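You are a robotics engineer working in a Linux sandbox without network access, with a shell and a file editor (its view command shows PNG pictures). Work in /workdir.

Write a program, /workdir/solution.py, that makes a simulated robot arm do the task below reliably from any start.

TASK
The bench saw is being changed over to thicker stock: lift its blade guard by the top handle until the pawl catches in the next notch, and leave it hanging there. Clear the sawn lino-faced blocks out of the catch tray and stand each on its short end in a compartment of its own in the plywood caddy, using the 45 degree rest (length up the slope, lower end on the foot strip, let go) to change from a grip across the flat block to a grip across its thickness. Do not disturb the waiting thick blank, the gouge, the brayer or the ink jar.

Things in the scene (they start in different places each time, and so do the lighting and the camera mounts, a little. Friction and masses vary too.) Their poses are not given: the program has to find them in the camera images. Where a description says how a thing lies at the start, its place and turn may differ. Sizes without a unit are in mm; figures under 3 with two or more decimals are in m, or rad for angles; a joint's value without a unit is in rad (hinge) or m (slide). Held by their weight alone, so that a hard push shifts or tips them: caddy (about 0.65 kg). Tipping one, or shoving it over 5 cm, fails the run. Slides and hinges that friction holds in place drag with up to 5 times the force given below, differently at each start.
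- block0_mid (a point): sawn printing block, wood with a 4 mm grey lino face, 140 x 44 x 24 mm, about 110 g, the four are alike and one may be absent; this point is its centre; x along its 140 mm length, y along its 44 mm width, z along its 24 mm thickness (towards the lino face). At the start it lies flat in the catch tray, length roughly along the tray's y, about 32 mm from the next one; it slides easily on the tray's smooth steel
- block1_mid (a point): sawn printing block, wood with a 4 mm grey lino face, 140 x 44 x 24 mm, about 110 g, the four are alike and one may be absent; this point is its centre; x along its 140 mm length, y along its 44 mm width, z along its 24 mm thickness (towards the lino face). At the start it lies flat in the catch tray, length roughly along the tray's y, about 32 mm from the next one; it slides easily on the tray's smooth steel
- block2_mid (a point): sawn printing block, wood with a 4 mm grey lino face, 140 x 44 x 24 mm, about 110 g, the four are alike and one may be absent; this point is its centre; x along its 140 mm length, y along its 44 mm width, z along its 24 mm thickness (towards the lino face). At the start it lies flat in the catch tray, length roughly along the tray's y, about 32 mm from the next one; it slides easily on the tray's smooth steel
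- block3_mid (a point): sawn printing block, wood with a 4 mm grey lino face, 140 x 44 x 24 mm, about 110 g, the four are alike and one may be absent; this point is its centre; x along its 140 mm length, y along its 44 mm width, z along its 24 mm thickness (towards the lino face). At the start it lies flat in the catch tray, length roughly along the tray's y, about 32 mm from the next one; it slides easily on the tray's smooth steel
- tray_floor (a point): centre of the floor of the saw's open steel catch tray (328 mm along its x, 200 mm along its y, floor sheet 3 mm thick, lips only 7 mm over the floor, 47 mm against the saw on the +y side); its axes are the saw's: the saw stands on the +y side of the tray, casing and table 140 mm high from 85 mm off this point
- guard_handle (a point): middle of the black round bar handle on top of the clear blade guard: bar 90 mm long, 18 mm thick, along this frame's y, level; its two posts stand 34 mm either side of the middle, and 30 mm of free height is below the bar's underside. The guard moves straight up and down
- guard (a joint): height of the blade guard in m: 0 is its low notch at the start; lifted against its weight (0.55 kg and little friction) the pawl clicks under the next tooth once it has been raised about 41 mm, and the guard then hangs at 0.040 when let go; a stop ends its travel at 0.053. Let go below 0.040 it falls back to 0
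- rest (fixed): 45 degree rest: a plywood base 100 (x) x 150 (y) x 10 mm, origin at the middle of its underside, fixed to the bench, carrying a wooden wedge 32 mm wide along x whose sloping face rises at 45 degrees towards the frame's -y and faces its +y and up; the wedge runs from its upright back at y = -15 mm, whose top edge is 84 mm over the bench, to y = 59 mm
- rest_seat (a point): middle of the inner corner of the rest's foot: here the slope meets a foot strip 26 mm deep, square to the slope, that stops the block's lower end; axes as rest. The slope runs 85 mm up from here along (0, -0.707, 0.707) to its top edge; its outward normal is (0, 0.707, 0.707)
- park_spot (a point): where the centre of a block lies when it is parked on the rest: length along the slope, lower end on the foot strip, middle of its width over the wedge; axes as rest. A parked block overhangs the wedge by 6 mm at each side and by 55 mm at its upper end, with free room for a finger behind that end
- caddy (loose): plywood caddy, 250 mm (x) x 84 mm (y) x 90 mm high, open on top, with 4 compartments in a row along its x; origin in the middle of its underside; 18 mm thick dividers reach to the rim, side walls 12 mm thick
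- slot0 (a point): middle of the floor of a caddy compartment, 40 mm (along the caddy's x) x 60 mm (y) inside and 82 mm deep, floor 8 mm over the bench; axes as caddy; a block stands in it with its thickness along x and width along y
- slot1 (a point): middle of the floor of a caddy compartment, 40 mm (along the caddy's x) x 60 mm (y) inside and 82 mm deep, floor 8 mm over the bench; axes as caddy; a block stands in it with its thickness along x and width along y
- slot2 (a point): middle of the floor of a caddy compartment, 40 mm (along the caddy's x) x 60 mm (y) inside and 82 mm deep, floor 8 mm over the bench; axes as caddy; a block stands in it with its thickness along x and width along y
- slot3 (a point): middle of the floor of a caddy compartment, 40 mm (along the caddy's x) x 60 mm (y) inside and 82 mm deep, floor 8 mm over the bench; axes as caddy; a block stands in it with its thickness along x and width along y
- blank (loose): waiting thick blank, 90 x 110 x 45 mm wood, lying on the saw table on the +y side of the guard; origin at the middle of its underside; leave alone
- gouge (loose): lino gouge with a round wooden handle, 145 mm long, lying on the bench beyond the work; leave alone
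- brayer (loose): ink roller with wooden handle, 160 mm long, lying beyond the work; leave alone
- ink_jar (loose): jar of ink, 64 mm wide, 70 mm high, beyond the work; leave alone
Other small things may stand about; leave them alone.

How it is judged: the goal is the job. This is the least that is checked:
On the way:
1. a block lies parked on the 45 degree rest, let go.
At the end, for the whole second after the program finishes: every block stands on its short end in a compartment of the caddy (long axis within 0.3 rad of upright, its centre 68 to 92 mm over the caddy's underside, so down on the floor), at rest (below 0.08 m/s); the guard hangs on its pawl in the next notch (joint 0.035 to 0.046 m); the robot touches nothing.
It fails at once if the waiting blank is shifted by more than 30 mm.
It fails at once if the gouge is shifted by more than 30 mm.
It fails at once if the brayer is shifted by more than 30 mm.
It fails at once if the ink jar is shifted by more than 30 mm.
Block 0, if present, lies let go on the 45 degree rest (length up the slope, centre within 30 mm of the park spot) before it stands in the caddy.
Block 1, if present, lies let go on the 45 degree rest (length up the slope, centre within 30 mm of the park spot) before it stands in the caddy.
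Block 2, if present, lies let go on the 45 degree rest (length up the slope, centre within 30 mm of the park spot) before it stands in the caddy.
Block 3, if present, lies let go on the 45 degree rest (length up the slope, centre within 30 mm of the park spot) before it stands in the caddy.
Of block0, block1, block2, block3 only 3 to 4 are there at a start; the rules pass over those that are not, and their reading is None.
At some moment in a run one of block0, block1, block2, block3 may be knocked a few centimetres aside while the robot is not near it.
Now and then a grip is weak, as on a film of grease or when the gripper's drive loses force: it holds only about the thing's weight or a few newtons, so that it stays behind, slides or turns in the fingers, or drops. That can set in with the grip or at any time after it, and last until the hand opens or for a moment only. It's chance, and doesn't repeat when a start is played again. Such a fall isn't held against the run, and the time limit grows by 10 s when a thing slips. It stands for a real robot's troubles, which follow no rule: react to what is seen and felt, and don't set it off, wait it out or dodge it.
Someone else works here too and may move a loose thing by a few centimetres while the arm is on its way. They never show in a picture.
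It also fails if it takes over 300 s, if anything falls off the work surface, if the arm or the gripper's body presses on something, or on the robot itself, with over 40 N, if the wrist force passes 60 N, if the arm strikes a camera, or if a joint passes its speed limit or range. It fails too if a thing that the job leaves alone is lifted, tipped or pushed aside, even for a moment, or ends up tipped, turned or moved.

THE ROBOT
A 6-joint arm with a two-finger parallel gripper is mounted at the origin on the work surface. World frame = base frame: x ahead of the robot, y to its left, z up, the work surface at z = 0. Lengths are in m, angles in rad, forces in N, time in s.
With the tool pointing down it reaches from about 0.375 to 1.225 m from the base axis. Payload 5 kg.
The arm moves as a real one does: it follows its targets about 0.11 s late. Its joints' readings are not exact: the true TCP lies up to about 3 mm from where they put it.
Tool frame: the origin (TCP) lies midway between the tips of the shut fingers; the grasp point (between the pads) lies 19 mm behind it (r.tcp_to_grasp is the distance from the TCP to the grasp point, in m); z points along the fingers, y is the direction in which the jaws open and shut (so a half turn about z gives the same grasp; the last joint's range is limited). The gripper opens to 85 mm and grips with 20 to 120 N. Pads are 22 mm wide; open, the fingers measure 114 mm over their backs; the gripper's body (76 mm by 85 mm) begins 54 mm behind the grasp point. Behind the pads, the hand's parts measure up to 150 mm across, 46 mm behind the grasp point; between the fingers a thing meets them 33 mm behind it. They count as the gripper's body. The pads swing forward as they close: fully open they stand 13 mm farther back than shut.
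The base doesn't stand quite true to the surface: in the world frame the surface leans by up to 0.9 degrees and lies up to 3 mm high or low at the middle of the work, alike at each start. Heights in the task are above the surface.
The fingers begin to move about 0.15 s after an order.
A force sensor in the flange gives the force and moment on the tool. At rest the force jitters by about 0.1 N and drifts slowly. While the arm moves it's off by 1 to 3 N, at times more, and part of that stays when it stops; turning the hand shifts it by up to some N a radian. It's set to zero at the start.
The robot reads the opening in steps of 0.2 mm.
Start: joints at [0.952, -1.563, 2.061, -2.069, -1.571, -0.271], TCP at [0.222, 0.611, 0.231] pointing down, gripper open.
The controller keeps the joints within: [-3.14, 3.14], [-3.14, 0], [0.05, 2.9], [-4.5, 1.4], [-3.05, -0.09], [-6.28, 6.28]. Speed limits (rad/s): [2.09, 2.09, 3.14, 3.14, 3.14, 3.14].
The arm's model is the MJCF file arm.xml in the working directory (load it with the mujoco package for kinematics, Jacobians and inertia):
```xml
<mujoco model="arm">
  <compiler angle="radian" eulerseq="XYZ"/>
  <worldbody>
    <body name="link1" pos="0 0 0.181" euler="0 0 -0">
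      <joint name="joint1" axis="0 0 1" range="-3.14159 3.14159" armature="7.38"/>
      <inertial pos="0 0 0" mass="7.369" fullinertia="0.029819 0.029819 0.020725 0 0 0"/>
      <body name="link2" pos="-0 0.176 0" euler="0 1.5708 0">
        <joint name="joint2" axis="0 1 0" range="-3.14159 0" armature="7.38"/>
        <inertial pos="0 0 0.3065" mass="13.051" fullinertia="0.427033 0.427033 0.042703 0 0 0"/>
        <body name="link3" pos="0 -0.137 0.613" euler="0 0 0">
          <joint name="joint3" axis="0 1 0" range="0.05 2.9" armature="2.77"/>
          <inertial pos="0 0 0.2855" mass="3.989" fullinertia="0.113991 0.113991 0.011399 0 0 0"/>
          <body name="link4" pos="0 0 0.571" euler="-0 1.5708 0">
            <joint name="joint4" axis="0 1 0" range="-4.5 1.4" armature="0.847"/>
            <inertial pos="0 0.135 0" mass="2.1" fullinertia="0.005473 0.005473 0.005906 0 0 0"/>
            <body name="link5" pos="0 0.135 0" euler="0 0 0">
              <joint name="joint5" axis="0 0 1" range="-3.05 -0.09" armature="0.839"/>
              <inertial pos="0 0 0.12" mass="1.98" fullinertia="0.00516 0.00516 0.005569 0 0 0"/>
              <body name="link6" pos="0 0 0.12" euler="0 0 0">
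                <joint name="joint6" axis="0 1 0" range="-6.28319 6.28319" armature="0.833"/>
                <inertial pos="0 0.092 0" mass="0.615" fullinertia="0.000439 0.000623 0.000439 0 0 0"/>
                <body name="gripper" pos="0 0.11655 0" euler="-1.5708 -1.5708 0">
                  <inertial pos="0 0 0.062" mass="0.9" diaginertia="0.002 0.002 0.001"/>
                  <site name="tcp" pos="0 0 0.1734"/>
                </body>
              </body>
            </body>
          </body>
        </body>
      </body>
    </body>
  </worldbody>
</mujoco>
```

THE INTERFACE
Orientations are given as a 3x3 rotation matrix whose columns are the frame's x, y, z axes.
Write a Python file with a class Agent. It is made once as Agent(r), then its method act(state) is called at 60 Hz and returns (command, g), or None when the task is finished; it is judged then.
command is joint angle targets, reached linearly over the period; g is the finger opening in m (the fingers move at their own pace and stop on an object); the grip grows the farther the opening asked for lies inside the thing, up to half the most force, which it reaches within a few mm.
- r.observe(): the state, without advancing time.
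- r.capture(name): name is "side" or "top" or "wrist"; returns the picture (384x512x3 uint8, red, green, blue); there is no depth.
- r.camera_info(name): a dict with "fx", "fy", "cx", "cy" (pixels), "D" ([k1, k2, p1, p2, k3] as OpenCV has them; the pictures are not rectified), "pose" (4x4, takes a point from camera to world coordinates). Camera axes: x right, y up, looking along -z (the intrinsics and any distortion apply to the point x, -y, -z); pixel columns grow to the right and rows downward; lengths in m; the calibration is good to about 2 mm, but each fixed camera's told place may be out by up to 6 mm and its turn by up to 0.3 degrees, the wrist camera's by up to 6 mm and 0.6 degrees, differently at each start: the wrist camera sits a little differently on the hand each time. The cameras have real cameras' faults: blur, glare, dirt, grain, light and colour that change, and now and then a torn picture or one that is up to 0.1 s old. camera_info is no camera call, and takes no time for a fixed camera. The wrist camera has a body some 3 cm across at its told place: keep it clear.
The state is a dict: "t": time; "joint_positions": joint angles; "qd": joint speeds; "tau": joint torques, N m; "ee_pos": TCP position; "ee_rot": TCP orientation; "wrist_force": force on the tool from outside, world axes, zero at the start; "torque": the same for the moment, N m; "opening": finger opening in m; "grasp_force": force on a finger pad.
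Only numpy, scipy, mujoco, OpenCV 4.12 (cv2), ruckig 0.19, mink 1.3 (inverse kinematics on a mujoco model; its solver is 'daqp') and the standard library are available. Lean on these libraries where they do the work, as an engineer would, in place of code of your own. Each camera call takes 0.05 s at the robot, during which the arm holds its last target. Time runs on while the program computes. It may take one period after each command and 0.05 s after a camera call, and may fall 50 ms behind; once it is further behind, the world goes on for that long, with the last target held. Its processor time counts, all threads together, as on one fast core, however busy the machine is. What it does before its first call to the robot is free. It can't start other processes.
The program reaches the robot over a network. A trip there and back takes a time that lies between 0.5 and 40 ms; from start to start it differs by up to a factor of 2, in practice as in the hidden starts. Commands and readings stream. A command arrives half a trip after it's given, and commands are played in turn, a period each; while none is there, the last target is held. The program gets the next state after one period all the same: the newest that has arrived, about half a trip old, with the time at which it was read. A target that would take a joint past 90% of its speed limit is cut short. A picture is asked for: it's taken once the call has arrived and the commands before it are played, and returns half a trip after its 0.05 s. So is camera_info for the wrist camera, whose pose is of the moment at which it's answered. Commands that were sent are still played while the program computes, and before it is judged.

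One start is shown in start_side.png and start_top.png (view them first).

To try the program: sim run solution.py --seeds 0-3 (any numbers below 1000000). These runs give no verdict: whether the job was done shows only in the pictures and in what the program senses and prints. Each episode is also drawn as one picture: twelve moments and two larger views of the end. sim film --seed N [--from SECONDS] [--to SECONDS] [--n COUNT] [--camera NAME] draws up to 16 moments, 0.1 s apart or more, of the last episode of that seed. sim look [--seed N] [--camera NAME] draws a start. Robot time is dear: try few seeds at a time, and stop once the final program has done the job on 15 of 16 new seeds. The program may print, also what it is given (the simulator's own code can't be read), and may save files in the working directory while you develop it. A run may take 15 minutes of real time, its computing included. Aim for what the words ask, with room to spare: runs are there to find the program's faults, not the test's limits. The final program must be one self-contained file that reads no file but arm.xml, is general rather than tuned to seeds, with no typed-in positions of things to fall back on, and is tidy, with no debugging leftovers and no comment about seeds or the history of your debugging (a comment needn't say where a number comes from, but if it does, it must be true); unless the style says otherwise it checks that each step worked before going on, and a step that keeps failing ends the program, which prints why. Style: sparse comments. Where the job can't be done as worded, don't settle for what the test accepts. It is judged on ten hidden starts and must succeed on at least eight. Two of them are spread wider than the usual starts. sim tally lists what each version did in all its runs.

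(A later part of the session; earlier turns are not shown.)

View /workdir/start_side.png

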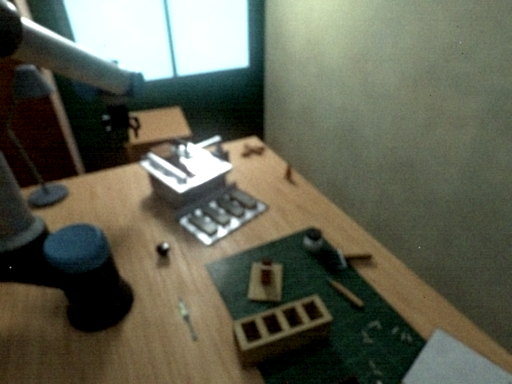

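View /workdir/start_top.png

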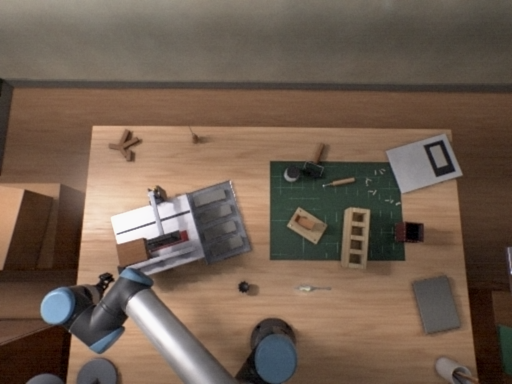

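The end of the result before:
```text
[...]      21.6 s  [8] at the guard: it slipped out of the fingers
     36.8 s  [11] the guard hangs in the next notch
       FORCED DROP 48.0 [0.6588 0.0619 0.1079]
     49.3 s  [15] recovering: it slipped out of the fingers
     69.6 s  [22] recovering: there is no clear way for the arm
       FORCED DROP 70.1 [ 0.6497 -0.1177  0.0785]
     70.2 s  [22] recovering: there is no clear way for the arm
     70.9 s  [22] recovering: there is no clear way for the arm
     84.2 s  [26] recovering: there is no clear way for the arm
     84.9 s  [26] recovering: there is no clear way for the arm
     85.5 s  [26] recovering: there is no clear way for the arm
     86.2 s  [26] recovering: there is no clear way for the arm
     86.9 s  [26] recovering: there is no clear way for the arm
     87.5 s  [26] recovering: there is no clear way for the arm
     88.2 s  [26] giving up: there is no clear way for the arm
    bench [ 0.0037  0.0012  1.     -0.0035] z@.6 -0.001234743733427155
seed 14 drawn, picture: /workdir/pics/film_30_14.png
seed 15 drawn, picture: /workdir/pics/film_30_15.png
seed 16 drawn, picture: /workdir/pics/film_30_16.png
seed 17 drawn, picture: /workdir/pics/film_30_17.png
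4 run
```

```bash
cd /workdir && cat dev/p2.py
```

```bash
cd /workdir && cat dev/p1.py; cat dev/show.py dev/hooks.py dev/drop.py
```

```text


# ---------------------------------------------------------------- motion

class Mishap(Exception):
    """A step did not work, but may when it is tried again."""


class Stuck(Exception):
    """The job cannot go on."""


class Robot:
    """Motion and sensing. The motions are generators that yield once per control period."""
    JOINT_SPEED = np.array([1.0, 1.0, 1.3, 1.8, 1.8, 2.4])
    ELBOW_UP = np.array([0, -1.6, 2.0, -1.97, -1.57, 0])

    def __init__(self, r, scene):
        self.r, self.scene = r, scene
        self.state = r.observe()
        self.q, self.g = np.array(self.state["joint_positions"]), OPEN
        self.force = np.zeros(3)
        self.width = None
        self.lost_at = None
        self.last_reached = self.tool, self.q
        scene.mount = inv(self.tool) @ np.array(r.camera_info("wrist")["pose"]) @ View.FLIP

    @property
    def tool(self):
        return frame(self.state["ee_pos"], self.state["ee_rot"])

    @property
    def target(self):
        return self.scene.fk(self.q)

    def update(self, state):
        self.state = state
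        self.force += 0.7 * (state["wrist_force"] - self.force)
        if self.width and self.lost_at is None and state["opening"] < self.width - 0.005:
            self.lost_at = self.tool

    def say(self, text):
        print(f"{self.state['t']:5.1f} s  {text}")

    def wait(self, seconds):
        for _ in range(round(seconds / DT)):
            yield

    def settle(self):
        for _ in range(60):
            if np.abs(self.state["joint_positions"] - self.q).max() < 4e-4:
                break
            yield
        yield from self.wait(0.05)

    def look(self):
        yield from self.settle()
        pictures = [self.r.capture("wrist") for _ in range(3)]
        return View(pictures, self.r.camera_info("wrist"), self.r.observe())

    def reach(self, T):
        """Elbow-up joint angles for a tool pose, with the last joint turned the short way, or None."""
        near, q = self.last_reached
        if np.abs(T - near).max() > 0.6:
            q = self.ELBOW_UP.copy()
            q[0] = np.arctan2(T[1, 3], T[0, 3]) - 0.3
            q[5] = q[0] - np.arctan2(T[1, 0], T[0, 0])
        q = self.scene.ik(T, np.r_[q[:5], (q[5] + np.pi) % (2 * np.pi) - np.pi])
        if q is not None:
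            q[5] = min((a for a in q[5] + 2 * np.pi * np.arange(-1, 2) if abs(a) < 5.2),
                       key=lambda a: abs(a - self.q[5]))
            self.last_reached = T, q
        return q

    def clearance(self, poses, opening, without=()):
        """The least clearance over some tool poses; negative if one is out of reach."""
        self.scene.arrange(opening, without)
        return min(-1.0 if q is None else self.scene.clearance(q) for q in map(self.reach, poses))

    def follow(self, path, rate, ramp):
        """Run along path(0..1) at no more than the given rate, which is reached in about ramp seconds."""
        limits = InputParameter(1)
        limits.target_position, limits.max_velocity = [1.0], [rate]
        limits.max_acceleration, limits.max_jerk = [rate / ramp], [4 * rate / ramp ** 2]
        profile = Trajectory(1)
        Ruckig(1).calculate(limits, profile)
        for t in np.arange(DT, profile.duration + DT, DT):
            self.q = path(profile.at_time(min(t, profile.duration))[0][0])
            yield

    def arches(self, goal):
        """Paths in joint space from here to the goal, lowest first."""
        ends = [self.q, goal]
        yield BPoly(np.array(ends)[:, None], [0, 1])
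        tools = [self.scene.fk(q) for q in ends]
        for rise, along_tool in itertools.product((0.02, 0.06, 0.11, 0.17, 0.25, 0.35), (0, 1)):
            top = max(T[2, 3] for T in tools) + rise
            ups = [Z - along_tool * T[:3, 2] * (1, 1, 0) for T in tools]
            raised = [self.scene.ik(shift(*(top - T[2, 3]) * up) @ T, q) for T, up, q in zip(tools, ups, ends)]
            if all(q is not None for q in raised):
                yield BPoly(np.array([self.q, *raised, goal])[:, None], [0, 1])

    def route(self, goal):
        """The lowest path that keeps well clear of things, else the clearest one that will do, else None."""
        scene = self.scene
        scene.arrange(self.width or max(self.g, self.state["opening"]))
        first, last = scene.clearance(self.q), scene.clearance(goal)
        if last < 0.003:
            return None
        u = np.linspace(0, 1, 41)[1:-1]
        wanted = np.minimum(0.04, np.minimum(0.7 * first + 0.1 * u, 0.7 * last + 0.1 * (1 - u)))
        best, best_gap = None, min(0.005, first - 0.001)
        for path in self.arches(goal):
            gaps = np.array([scene.clearance(q) for q in path(u)])
            if np.all(gaps >= wanted):
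                return path
            if gaps.min() > best_gap:
                best, best_gap = path, gaps.min() + 0.002
        return best

    def travel(self, T):
        goal = self.reach(T)
        path = None if goal is None else self.route(goal)
        if path is None:
            raise Mishap("there is no clear way for the arm")
        steepest = (np.abs(path.derivative()(np.linspace(0.1, 0.9, 17))) / self.JOINT_SPEED).max()
        yield from self.follow(path, (0.7 if self.width else 1) / max(steepest, 0.25), 0.45)

    def glide(self, T, speed, limit=None):
        """Move in a straight line. Stops and returns False if the force changes by more than the limit."""
        start = self.target
        length = max(norm(T[:3, 3] - start[:3, 3]), 0.15 * norm(rotvec(start, T)), 1e-4)
        u = np.linspace(0, 1, 2 + int(length / 0.02))
        knots = [self.q]
        for k in u[1:]:
            knots.append(self.scene.ik(blend(start, T, k), knots[-1]))
            if knots[-1] is None:
                raise Mishap("a straight move is out of reach")
        motion = self.follow(CubicSpline(u, knots), speed / length, 0.2)
        if limit is None:
            yield from motion
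            return True
        yield from self.settle()
        unloaded = self.force.copy()
        for _ in itertools.chain(motion, self.settle()):
            if norm(self.force - unloaded) > limit:
                back = (start[:3, 3] - T[:3, 3]) / length * 0.1 * speed
                here, there = self.q, self.scene.ik(shift(*back) @ self.tool, self.q)
                for self.q in np.linspace(here, there, 3)[1:]:
                    yield
                yield from self.settle()
                return False
            self.check_grip()
            yield
        return True

    def slide(self, offset, speed, limit=None):
        return (yield from self.glide(shift(*offset) @ self.target, speed, limit))

    def drag(self, offset, press=8.0):
        """Bear down on what is under the finger tips and draw it along."""
        unloaded, T = self.force.copy(), self.target
        left = steps = int(norm(offset) / 0.02 / DT)
        for _ in range(steps + 180):
            load = (self.force - unloaded)[2]
            T = shift(z=(load - press) * 2e-4 * DT) @ T
            if load > press / 2:
                T, left = shift(*(offset / steps)) @ T, left - 1
            if not left or norm(self.force - unloaded) > 3 * press:
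                break
            self.q = self.scene.ik(T, self.q)
            yield

    def set_opening(self, opening):
        self.width, self.g = None, opening
        for _ in range(60):
            if abs(self.state["opening"] - opening) < 0.002:
                break
            yield

    def close(self, width):
        """Close on something of the given width, giving way along the jaws to any side load."""
        unloaded, T = self.force.copy(), self.target
        shut, firm = width - 0.012, 0
        for _ in range(150):
            self.g = max(shut, self.g - 0.035 * DT)
            load = (self.force - unloaded) @ T[:3, 1]
            T = T @ shift(y=np.clip(load - np.clip(load, -2, 2), -30, 30) * 2e-4 * DT)
            self.q = self.scene.ik(T, self.q)
            firm += self.g == shut
            if firm > 15 and abs(load) < 6:
                break
            yield

    def grip(self, width):
        for _ in range(3):
            yield from self.close(width)
            if abs(self.state["opening"] - width) > 0.005:
                raise Mishap(f"the fingers closed to {self.state['opening'] / MM:.0f} mm, not {width / MM:.0f} mm")
            if self.state["grasp_force"] > 20:
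                self.width, self.lost_at = self.state["opening"], None
                return
            self.say("the grip is weak, taking hold again")
            yield from self.set_opening(width + 0.01)
        raise Mishap("the grip stays weak")

    def check_grip(self):
        if self.width and self.lost_at is not None:
            raise Mishap("it slipped out of the fingers")


# ---------------------------------------------------------------- grips and lies of a block

class Block(Thing):
    def __init__(self):
        super().__init__(BLOCK)
        self.slot = None


class Grip(NamedTuple):
    cost: float
    tool: np.ndarray    # in the block's frame
    width: float
    opening: float
    seat: np.ndarray    # where the rest's inner corner will be, in the block's frame


class Plan(NamedTuple):
    merit: float
    gap: float
    grip: Grip | None


def turns(count, span=2 * np.pi):
    return [turn(Z, span * (k / count - 0.5)) for k in range(count)]


def upper_end(B):
    """The turn that makes a block's x point to its higher end."""
    return turn(Z, np.pi * (B[2, 0] < 0))


def end_holds(swings=(0,)):
    """Tool poses, in the block's frame, that take its +x end across the thickness."""
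    return [shift(BLOCK_HALF[0] - 0.016) @ turn(Z, swing) @ aimed(-0.016 * X, -X, s * Y)
            for swing in swings for s in (1, -1)]


def grips(B, uphill):
    """The ways to take a block at pose B that let it be laid on the rest, cheapest first."""
    on_side = abs(B[2, 1]) > abs(B[2, 2])
    up = ON_SIDE if on_side else np.eye(4)
    up = up @ turn(X, np.pi * ((B @ up)[2, 2] < 0))
    length, across, height = BLOCK_HALF[[0, 2, 1]] if on_side else BLOCK_HALF
    out = []
    for flip, camera, pitch, along, lift, room in itertools.product(
            (0, np.pi), (1, -1), (0.35, 0.1, 0.6), (0, 0.02, -0.02, 0.04), (0, 0.0065),
            ((8, 8), (4, 4), (3.5, 8), (8, 3.5))):
        E = up @ turn(Z, flip)
        depth = min(2 * height - 0.0045 - 0.011 * np.sin(pitch), 0.028) - lift
        tips = shift(along - 0.009 * np.sin(pitch), (room[0] - room[1]) / 2 * MM, height - depth)
        tool = E @ tips @ turn(Y, pitch) @ aimed((0, 0, tip_z(2 * across)), -Z, camera * X)
        cost = (((B @ E)[:3, 0] @ uphill < 0) + (camera < 0) + 2 * abs(pitch - 0.35) + 40 * abs(along) + 120 * lift
                + (16 - sum(room)) / 10 + 6 * max(0, (B @ tool)[2, 2] + 0.8))
        out.append(Grip(cost, tool, 2 * across, 2 * across + sum(room) * MM, E @ shift(-length, 0, -height)))
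    if abs(B[2, 0]) > 0.5:
        E = upper_end(B)
        for hold, roll in itertools.product(end_holds(), (0, np.pi)):
            out.append(Grip(0.0, E @ hold, 0.024, 0.044, E @ turn(X, roll) @ shift(-length, 0, -BLOCK_HALF[2])))
    return sorted(out, key=lambda grip: grip.cost)


def squared(T):
    """A block's pose in the tool's frame once the jaws have centred and squared it."""
    k = np.abs(T[1, :3]).argmax()
    axis = T[:3, k] * np.sign(T[1, k])
    return frame(T[:3, 3] * (1, 0, 1), Rotation.align_vectors(Y, axis)[0].as_matrix() @ T[:3, :3])


def fallen_patterns():
    """How a dropped block may lie: level on the bench, a block or the caddy; leaning; or on end."""
    patterns = [(BLOCK_END, [T @ shift(z=0.07) @ UPRIGHT for T in turns(18, np.pi)])]
    for outline, roll, height in ((BLOCK_TOP, np.eye(4), 0.012), (BLOCK_SIDE, ON_SIDE, 0.022)):
        for floors in ((0.001,), (0.027, 0.09)):
            patterns.append((outline, [T @ shift(z=z + height) @ roll for T in turns(45, np.pi) for z in floors]))
        for pitches, z in (((0.1, 0.22, 0.38), 0.001), ((0.55, 0.75, 0.95, 1.15), 0.001), ((0.3, 0.57), 0.035)):
            lies = [shift(z=z + 0.07 * np.sin(p) + height * np.cos(p)) @ turn(Y, -p) @ roll for p in pitches]
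            patterns.append((outline, [T @ lie for T in turns(60) for lie in lies]))
    return patterns


def overlap(A, B):
    """Whether two block poses claim the same space."""
    core = np.array(list(itertools.product(np.linspace(-0.06, 0.06, 7), (-0.015, 0, 0.015), (-0.006, 0.006))))
    return np.all(np.abs(apply(inv(A) @ B, core)) < BLOCK_HALF, axis=1).any()


# ---------------------------------------------------------------- the job

class Agent:
    # How far a fit may shift a thing along, and turn it about, its own axes
    ON_BENCH = (0.02, 0.02, 0.001, 0, 0, 0.1)
    FLAT = (0.005, 0.005, 0.0005, 0.005, 0.005, 0.05)
    FREE = (0.005, 0.005, 0.005, 0.15, 0.08, 0.05)
    # Scores needed to believe in a thing: one that is in doubt, and one that was just there
    CLEAR, FAINT = 0.48, 0.35
    FEEL = 0.03     # m/s wherever a contact may come
    TIGHT = 0.003   # least room beside a finger
    CAMERA_FLOOR = 0.105    # keeps the wrist camera's body above the ink jar

    def __init__(self, r):
        self.saw, self.guard, self.rest, self.caddy = Thing(SAW), Thing(GUARD), Thing(REST), Thing(CADDY)
        self.blocks = [Block() for _ in SLOT_X]
        cameras = [Thing(CAMERA_BODY), Thing(CAMERA_BODY)]
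        self.scene = Scene([self.saw, self.guard, self.rest, self.caddy] + self.blocks + cameras)
        self.vision = Vision(self.scene)
        self.fallen = fallen_patterns()
        self.expected = 3
        self.taken_at = None
        self.robot = Robot(r, self.scene)
        for camera, name in zip(cameras, ("side", "top")):
            camera.pose = np.array(r.camera_info(name)["pose"]) @ shift(z=0.065)
        self.steps = self.job()

    def act(self, state):
        self.robot.update(state)
        try:
            next(self.steps)
        except StopIteration:
            return None
        except (Mishap, Stuck) as why:
            self.say(f"giving up: {why}")
            return None
        return self.robot.q, self.robot.g

    def say(self, text):
        self.robot.say(text)

    def job(self):
        yield from self.survey()
        yield from self.raise_guard()
        block, mishaps = None, 0
        while len(self.stored) < len(self.blocks):
            try:
                if block is not None:
                    block = yield from self.recover(block)
                block = block or (yield from self.next_block())
                if block is None:
                    break
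                yield from self.move(block)
                block = None
            except Mishap as why:
                mishaps += 1
                if mishaps > 10:
                    raise
                self.say(f"recovering: {why}")
        self.say(f"done: {len(self.stored)} blocks stand in the caddy")

    def move(self, block):
        if block.slot is None:
< truncated lines 361-521 >
...     block.pose = None
        lies = [T @ shift(z=0.015) for T in turns(60, np.pi)]
        starts = self.vision.search(views, [(BLOCK_TOP, lies)], self.saw.pose[:3, 3], 0.17, 0.002, 20)
        starts = [T for T in starts if np.all(np.abs((inv(self.saw.pose) @ T)[:2, 3]) < (0.15, 0.08))]
        places = [T for _, T in self.rank(views, spare[0], starts, self.FLAT, (3, 2))]
        found = []
        for block in spare:
            scores = []
            for block.pose in places:
                scores.append(self.judge(views, block))
            if max(scores, default=0) < 0.22:
                block.pose = None
                break
            block.pose = places[np.argmax(scores)]
            places = [T for T in places if not overlap(T, block.pose)]
            found.append(block)
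        for block in found:
            self.vision.fit(views, block, self.FLAT, (3, 2))
        return found

    def hunt(self, block, near):
        """Search around a point for a block that has gone astray, looking twice at anything doubtful."""
        self.robot.g = OPEN
        for offset in (0 * X, -0.22 * Y, 0.22 * Y, 0.2 * X, -0.15 * X):
            centre, reach = near + offset, 0.22
            for enough in (0.55, self.CLEAR):
                block.pose = None
                views = []
                for side in (0.4 * X - 0.25 * Y, -0.25 * X - 0.25 * Y, 0.2 * Y):
                    with contextlib.suppress(Mishap):
                        views.append((yield from self.view(np.r_[centre[:2], 0.03], side, -Y, 0.28 + reach)))
                if len(views) < 2:
                    break
                self.relocate_caddy(views)
                score = self.spot(views, block, centre, reach)
                if score > enough:
                    block.slot = self.slot_of(block)
                    return block
                if score < 0.3:
                    break
                centre, reach = block.pose[:3, 3], 0.08
        block.pose = None
        raise Stuck("a block went astray and was not found")

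    def spot(self, views, block, centre, reach):
        """Put the block at its likeliest pose near the centre and return the score."""
        vision = self.vision
        claimed = {view: vision.edges_of(view, (self.saw, self.rest, self.caddy)) for view in views}
        starts = vision.search(views, self.fallen, centre, reach, 0.005, 6)
        starts += [self.seat @ shift(0.07, 0, 0.012), self.seat @ shift(0.07, 0, 0.022) @ ON_SIDE]
        starts += [self.in_slot(slot) @ shift(-0.03, y) @ turn(Y, lean) @ shift(0.03)
                   for slot in range(len(SLOT_X)) for y in (-0.005, 0, 0.005) for lean in (-0.17, 0, 0.17)]
        rough = []
        for block.pose in starts:
            if norm(block.pose[:2, 3] - centre[:2]) < 1.5 * reach and self.scene.gap_to(block) > -0.012:
                score = vision.support(views, block, claimed) * (0.1 + vision.likeness(views, block))
                rough.append((score, block.pose))
        starts = [T for _, T in sorted(rough, key=lambda result: -result[0])[:10]]
        if not starts:
            return 0.0
        score, T = self.rank(views, block, starts, self.FREE, (6, 4, 3, 2), claimed)[0]
        if 0.2 < score < 0.65:
            starts = [T] + [T @ nudge(s * v) for v in np.diag([0.012, 0.006, 0.008, 0.35, 0.2, 0.08]) for s in (-1, 1)]
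            score, T = self.rank(views, block, starts, self.FREE, (6, 4, 2), claimed)[0]
        block.pose = T
        return score

    def confirm(self, view, block):
        """Check from close by that a block still lies where it was seen."""
        before = block.pose
        support, fitted = self.vision.fit([view], block, self.FLAT), block.pose
        moved = norm(fitted[:3, 3] - before[:3, 3]) > 0.006
        if abs(before[2, 2]) > 0.99:
            elsewhere = self.relocate([view], block, BLOCK_TOP, 0.04, 0.5, self.FLAT)
            moved |= elsewhere > support + 0.1 and norm(block.pose[:3, 3] - fitted[:3, 3]) > 0.006
        block.pose = fitted
        if moved or support < self.FAINT:
            raise Mishap("the block is not where it was")

    def check_in_hand(self, view, block):
        """Measure how far the block has slid or turned between the pads."""
        self.robot.check_grip()
        held = block.pose
        jaw = np.eye(3)[np.abs(held[1, :3]).argmax()]
        sigma = np.r_[0.003 * (1 - jaw), 0.04 * jaw]
        support, fitted = self.vision.fit([view], block, sigma, (8, 5, 3)), block.pose
        starts = [shift(z=z - 0.012) @ turn(Y, a) @ shift(z=0.012) @ held
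                  for z in (0, 0.007, 0.014) for a in (0, -0.15, 0.15, -0.32, 0.32, -0.5, 0.5)]
        other = self.best_fit([view], block, starts[1:], sigma, (12, 6, 3))
        if other < support + 0.08:
            block.pose = fitted

    # ---- the guard

    def guard_is_up(self):
        low = self.saw.pose @ HANDLE
        view = yield from self.view(apply(low, -0.02 * Z), 0.6 * low[:3, 0], low[:3, 0], 0.3)
        support = self.best_fit([view], self.guard, [low, low @ shift(z=NOTCH)], (0.0003, 0.002, 0.003, 0, 0, 0))
        if support < self.FAINT:
            raise Mishap("the guard was not found")
        return (inv(low) @ self.guard.pose)[2, 3] > 0.75 * NOTCH

    def raise_guard(self):
        for _ in range(6):
            try:
                if (yield from self.guard_is_up()):
                    self.say("the guard hangs in the next notch")
                    return
                yield from self.lift_guard()
            except Mishap as why:
                self.say(f"at the guard: {why}")
            yield from self.robot.set_opening(0.05)
            yield from self.robot.slide(0.06 * Z, 0.15)
        raise Stuck("the guard could not be hung in the next notch")

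    def lift_guard(self):
        robot, guard = self.robot, self.guard
        hold = aimed(-0.014 * Z, -Z, -Y)
        robot.g = 0.05
        yield from robot.travel(guard.pose @ hold @ shift(z=-0.04))
        self.vision.fit([(yield from robot.look())], guard, (0.002, 0.002, 0.0005, 0, 0, 0), (6, 3, 2))
        if not (yield from robot.glide(guard.pose @ hold, self.FEEL, 8)):
            raise Mishap("the fingers met something above the handle")
        yield from robot.grip(0.018)
        yield from robot.slide((NOTCH + 0.007) * guard.pose[:3, 2], self.FEEL, 25)
        guard.pose = guard.pose @ shift(z=NOTCH)
        yield from robot.slide(-0.005 * guard.pose[:3, 2], 0.012, 8)

    # ---- the blocks

    def plan(self, block, budget=np.inf):
        """The best grip among those that cost no more than the budget."""
        robot, best = self.robot, Plan(-np.inf, -1.0, None)

        def merit(gap, grip):
            return min(gap / MM, 6) - 0.6 * grip.cost - 10 * (gap < self.TIGHT)

        for grip in grips(block.pose, self.seat[:3, 0]):
            if best.merit > merit(1.0, grip) or grip.cost > budget:
                break
            T = block.pose @ grip.tool
            tips = apply(inv(self.scene.bench) @ T, box(-0.011, 0.011, -0.03, 0.03, 0, tip_z(grip.width)))
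            if tips[:, 2].min() < 0.001 or (T @ self.scene.mount)[2, 3] < self.CAMERA_FLOOR:
                continue
            gap = robot.clearance([T], grip.opening)
            if merit(gap, grip) <= best.merit:
                continue
            gap = min(gap, robot.clearance([T @ shift(z=-z) for z in (0.02, 0.05, 0.1)], grip.opening),
                      robot.clearance([self.seat @ inv(grip.seat) @ grip.tool], grip.opening, [block, self.rest]))
            best = max(best, Plan(merit(gap, grip), gap, grip), key=lambda plan: plan.merit)
        return best

    def plan_drag(self, block):
        """Where to bear on a hemmed-in block and how to draw it: (room gained, tool pose, offset)."""
        robot, B = self.robot, block.pose
        along = B[:3, 0] * (1, 1, 0) / max(norm(B[:2, 0]), 1e-6)
        along *= 1 if along @ self.saw.pose[:3, 1] < 0 else -1
        across = np.cross(Z, along)
        above = np.r_[B[:2, 3], apply(B, BLOCK.solids[0])[:, 2].max() + 0.008]
        presses = [aimed(above + s * across, -Z, x) for s in (0, 0.012, -0.012) for x in (along, across, -across)]
        T = max(presses, key=lambda T: min(robot.clearance([T], 0.0, [block]), 0.01))
        block.pose, block.in_hand = inv(T) @ shift(z=0.002) @ B, True
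        offsets = [a * along + c * across for c in (0.025, -0.025, 0.016, -0.016) for a in (0, 0.015, -0.015)]
        room = [min(robot.clearance([shift(*v) @ T], 0.0), 0.02) - 0.1 * abs(v @ along) for v in offsets]
        block.pose, block.in_hand = B, False
        return max(room), T, offsets[np.argmax(room)]

    def make_room(self, block):
        robot = self.robot
        _, T, offset = self.plan_drag(block)
        robot.g = 0.0
        yield from robot.travel(shift(z=0.02) @ T)
        yield from robot.glide(T, self.FEEL, 8)
        if not (yield from robot.slide(-0.02 * Z, 0.012, 5)):
            yield from robot.drag(offset)
        yield from robot.slide(0.05 * Z, 0.12)

    def pick(self, block):
        robot = self.robot
        _, gap, grip = self.plan(block)
        if gap < self.TIGHT:
            yield from self.make_room(block)
            raise Mishap("there was no room for the fingers")
        robot.g = OPEN
        yield from robot.travel(block.pose @ grip.tool @ shift(z=-0.1))
        self.confirm((yield from robot.look()), block)
        T = block.pose @ grip.tool
        robot.g = grip.opening
        yield from robot.glide(T @ shift(z=-0.035), 0.12)
        yield from self.take(block, T, grip.width, 0.05 * Z)
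        return grip.seat

    def take(self, block, T, width, lift):
        robot = self.robot
        if not (yield from robot.glide(T, self.FEEL, 7)):
            raise Mishap("the fingers met something on their way to the block")
        yield from robot.grip(width)
        block.pose, block.in_hand, self.taken_at = squared(inv(T) @ block.pose), True, T
        yield from robot.slide(lift, 0.1)
        robot.check_grip()

    def release(self, block, room):
        """Open the fingers by a little and draw them back."""
        robot = self.robot
        if block.in_hand:
            block.pose, block.in_hand = (robot.tool if robot.lost_at is None else robot.lost_at) @ block.pose, False
        yield from robot.set_opening(min(OPEN, robot.state["opening"] + room))
        yield from robot.glide(robot.target @ shift(z=-0.065), 0.15)

    def park(self, block, seat):
        robot = self.robot

        def tool(up, out):
            return self.seat @ shift(up, 0, out) @ inv(seat) @ inv(block.pose)

        yield from robot.travel(tool(0.025, 0.035))
        self.check_in_hand((yield from robot.look()), block)
        if not (yield from robot.glide(tool(0.009, 0.005), self.FEEL, 7)):
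            raise Mishap("the block met something above the rest")
        yield from robot.slide(-0.015 * self.seat[:3, 2], 0.012, 5)
        yield from robot.slide(-0.025 * self.seat[:3, 0], 0.012, 5)
        robot.check_grip()
        yield from self.release(block, 0.015)
        block.pose = self.seat @ inv(seat)

    def regrip(self, block):
        robot, opening = self.robot, 0.046
        views = [(yield from robot.look())]
        B = block.pose = block.pose @ upper_end(block.pose)

        def merit(hold):
            gap = robot.clearance([B @ hold, B @ hold @ shift(z=-0.07)], opening, [block, self.rest])
            if gap < 0.004:
                return gap - 1
            turning = abs(robot.reach(B @ hold)[5] - robot.q[5])
            return min(gap, 0.014) + 0.004 * (B @ hold)[2, 0] - 0.015 * abs(hold[1, 2]) - 0.001 * turning

        hold = max(end_holds((0, 0.3, -0.3, 0.55, -0.55)), key=merit)
        robot.g = opening
        yield from robot.travel(B @ hold @ shift(z=-0.065))
        views.append((yield from robot.look()))
        support = self.vision.fit(views, block, (0.003, 0.003, 0.002, 0.02, 0.02, 0.04), (8, 5, 3, 2))
        if support < self.CLEAR or not self.is_parked(block):
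            raise Mishap("the block is not parked on the rest")
        normal = self.seat[:3, 2]
        T = shift(*(0.001 * normal)) @ block.pose @ hold
        yield from robot.glide(T @ shift(z=-0.045), 0.1)
        yield from self.take(block, T, 0.024, 0.03 * Z + 0.02 * normal)

    def store(self, block):
        robot = self.robot
        free = set(range(len(SLOT_X))) - {other.slot for other in self.stored}
        slot = max(free, key=lambda k: norm((self.in_slot(k) - self.rest.pose)[:2, 3]))

        def tool(spin, up):
            return self.in_slot(slot) @ shift(up) @ turn(X, spin) @ inv(block.pose)

        def turning(spin):
            q = robot.reach(tool(spin, 0.17))
            return np.inf if q is None else abs(q[5] - robot.q[5])

        spin = min((0, np.pi), key=turning)
        for _ in range(3):
            yield from robot.travel(tool(spin, 0.17))
            view = yield from robot.look()
            self.check_in_hand(view, block)
            if not self.relocate_caddy([view]):
                heading = robot.tool[:3, 0] * (1, 1, 0)
                view = yield from self.view(apply(self.caddy.pose, 0.09 * Z), 0.2 * heading, heading, 0.48)
                if not self.relocate_caddy([view]):
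                    raise Mishap("the caddy was not found")
                yield from robot.travel(tool(spin, 0.17))
            yield from robot.glide(tool(spin, 0.165), 0.1)
            yield from robot.glide(tool(spin, 0.115), 0.12)
            if (yield from robot.glide(tool(spin, 0.008), self.FEEL, 7)):
                yield from robot.glide(tool(spin, -0.008), 0.012, 5)
            robot.check_grip()
            height = (inv(self.in_slot(slot)) @ robot.tool @ block.pose)[0, 3]
            if height < 0.055:
                break
            self.say("the block met the caddy's rim")
            yield from robot.glide(tool(spin, 0.17), 0.12)
        else:
            raise Mishap("the block does not go into the caddy")
        yield from self.release(block, 0.01)
        block.pose = self.in_slot(slot)
        support = self.vision.fit([(yield from robot.look())], block, (0.002, 0.003, 0.003, 0.03, 0.05, 0.03))
        if support < self.CLEAR or self.slot_of(block) != slot:
            raise Mishap("the block is not seen to stand in its compartment")
        block.slot = slot

    def recover(self, block):
        """Put back what is still in the hand, let go, and find the block again."""
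        robot = self.robot
        if block.in_hand and robot.lost_at is None:
            yield from robot.slide(0.04 * Z, 0.1)
            yield from robot.travel(shift(z=0.07) @ self.taken_at)
            yield from robot.glide(self.taken_at, self.FEEL, 7)
        yield from self.release(block, 0.012)
        if block.pose is None or np.all(np.abs((inv(self.saw.pose) @ block.pose)[:2, 3]) < (0.17, 0.09)):
            return None
        return (yield from self.hunt(block, block.pose[:3, 3]))
```

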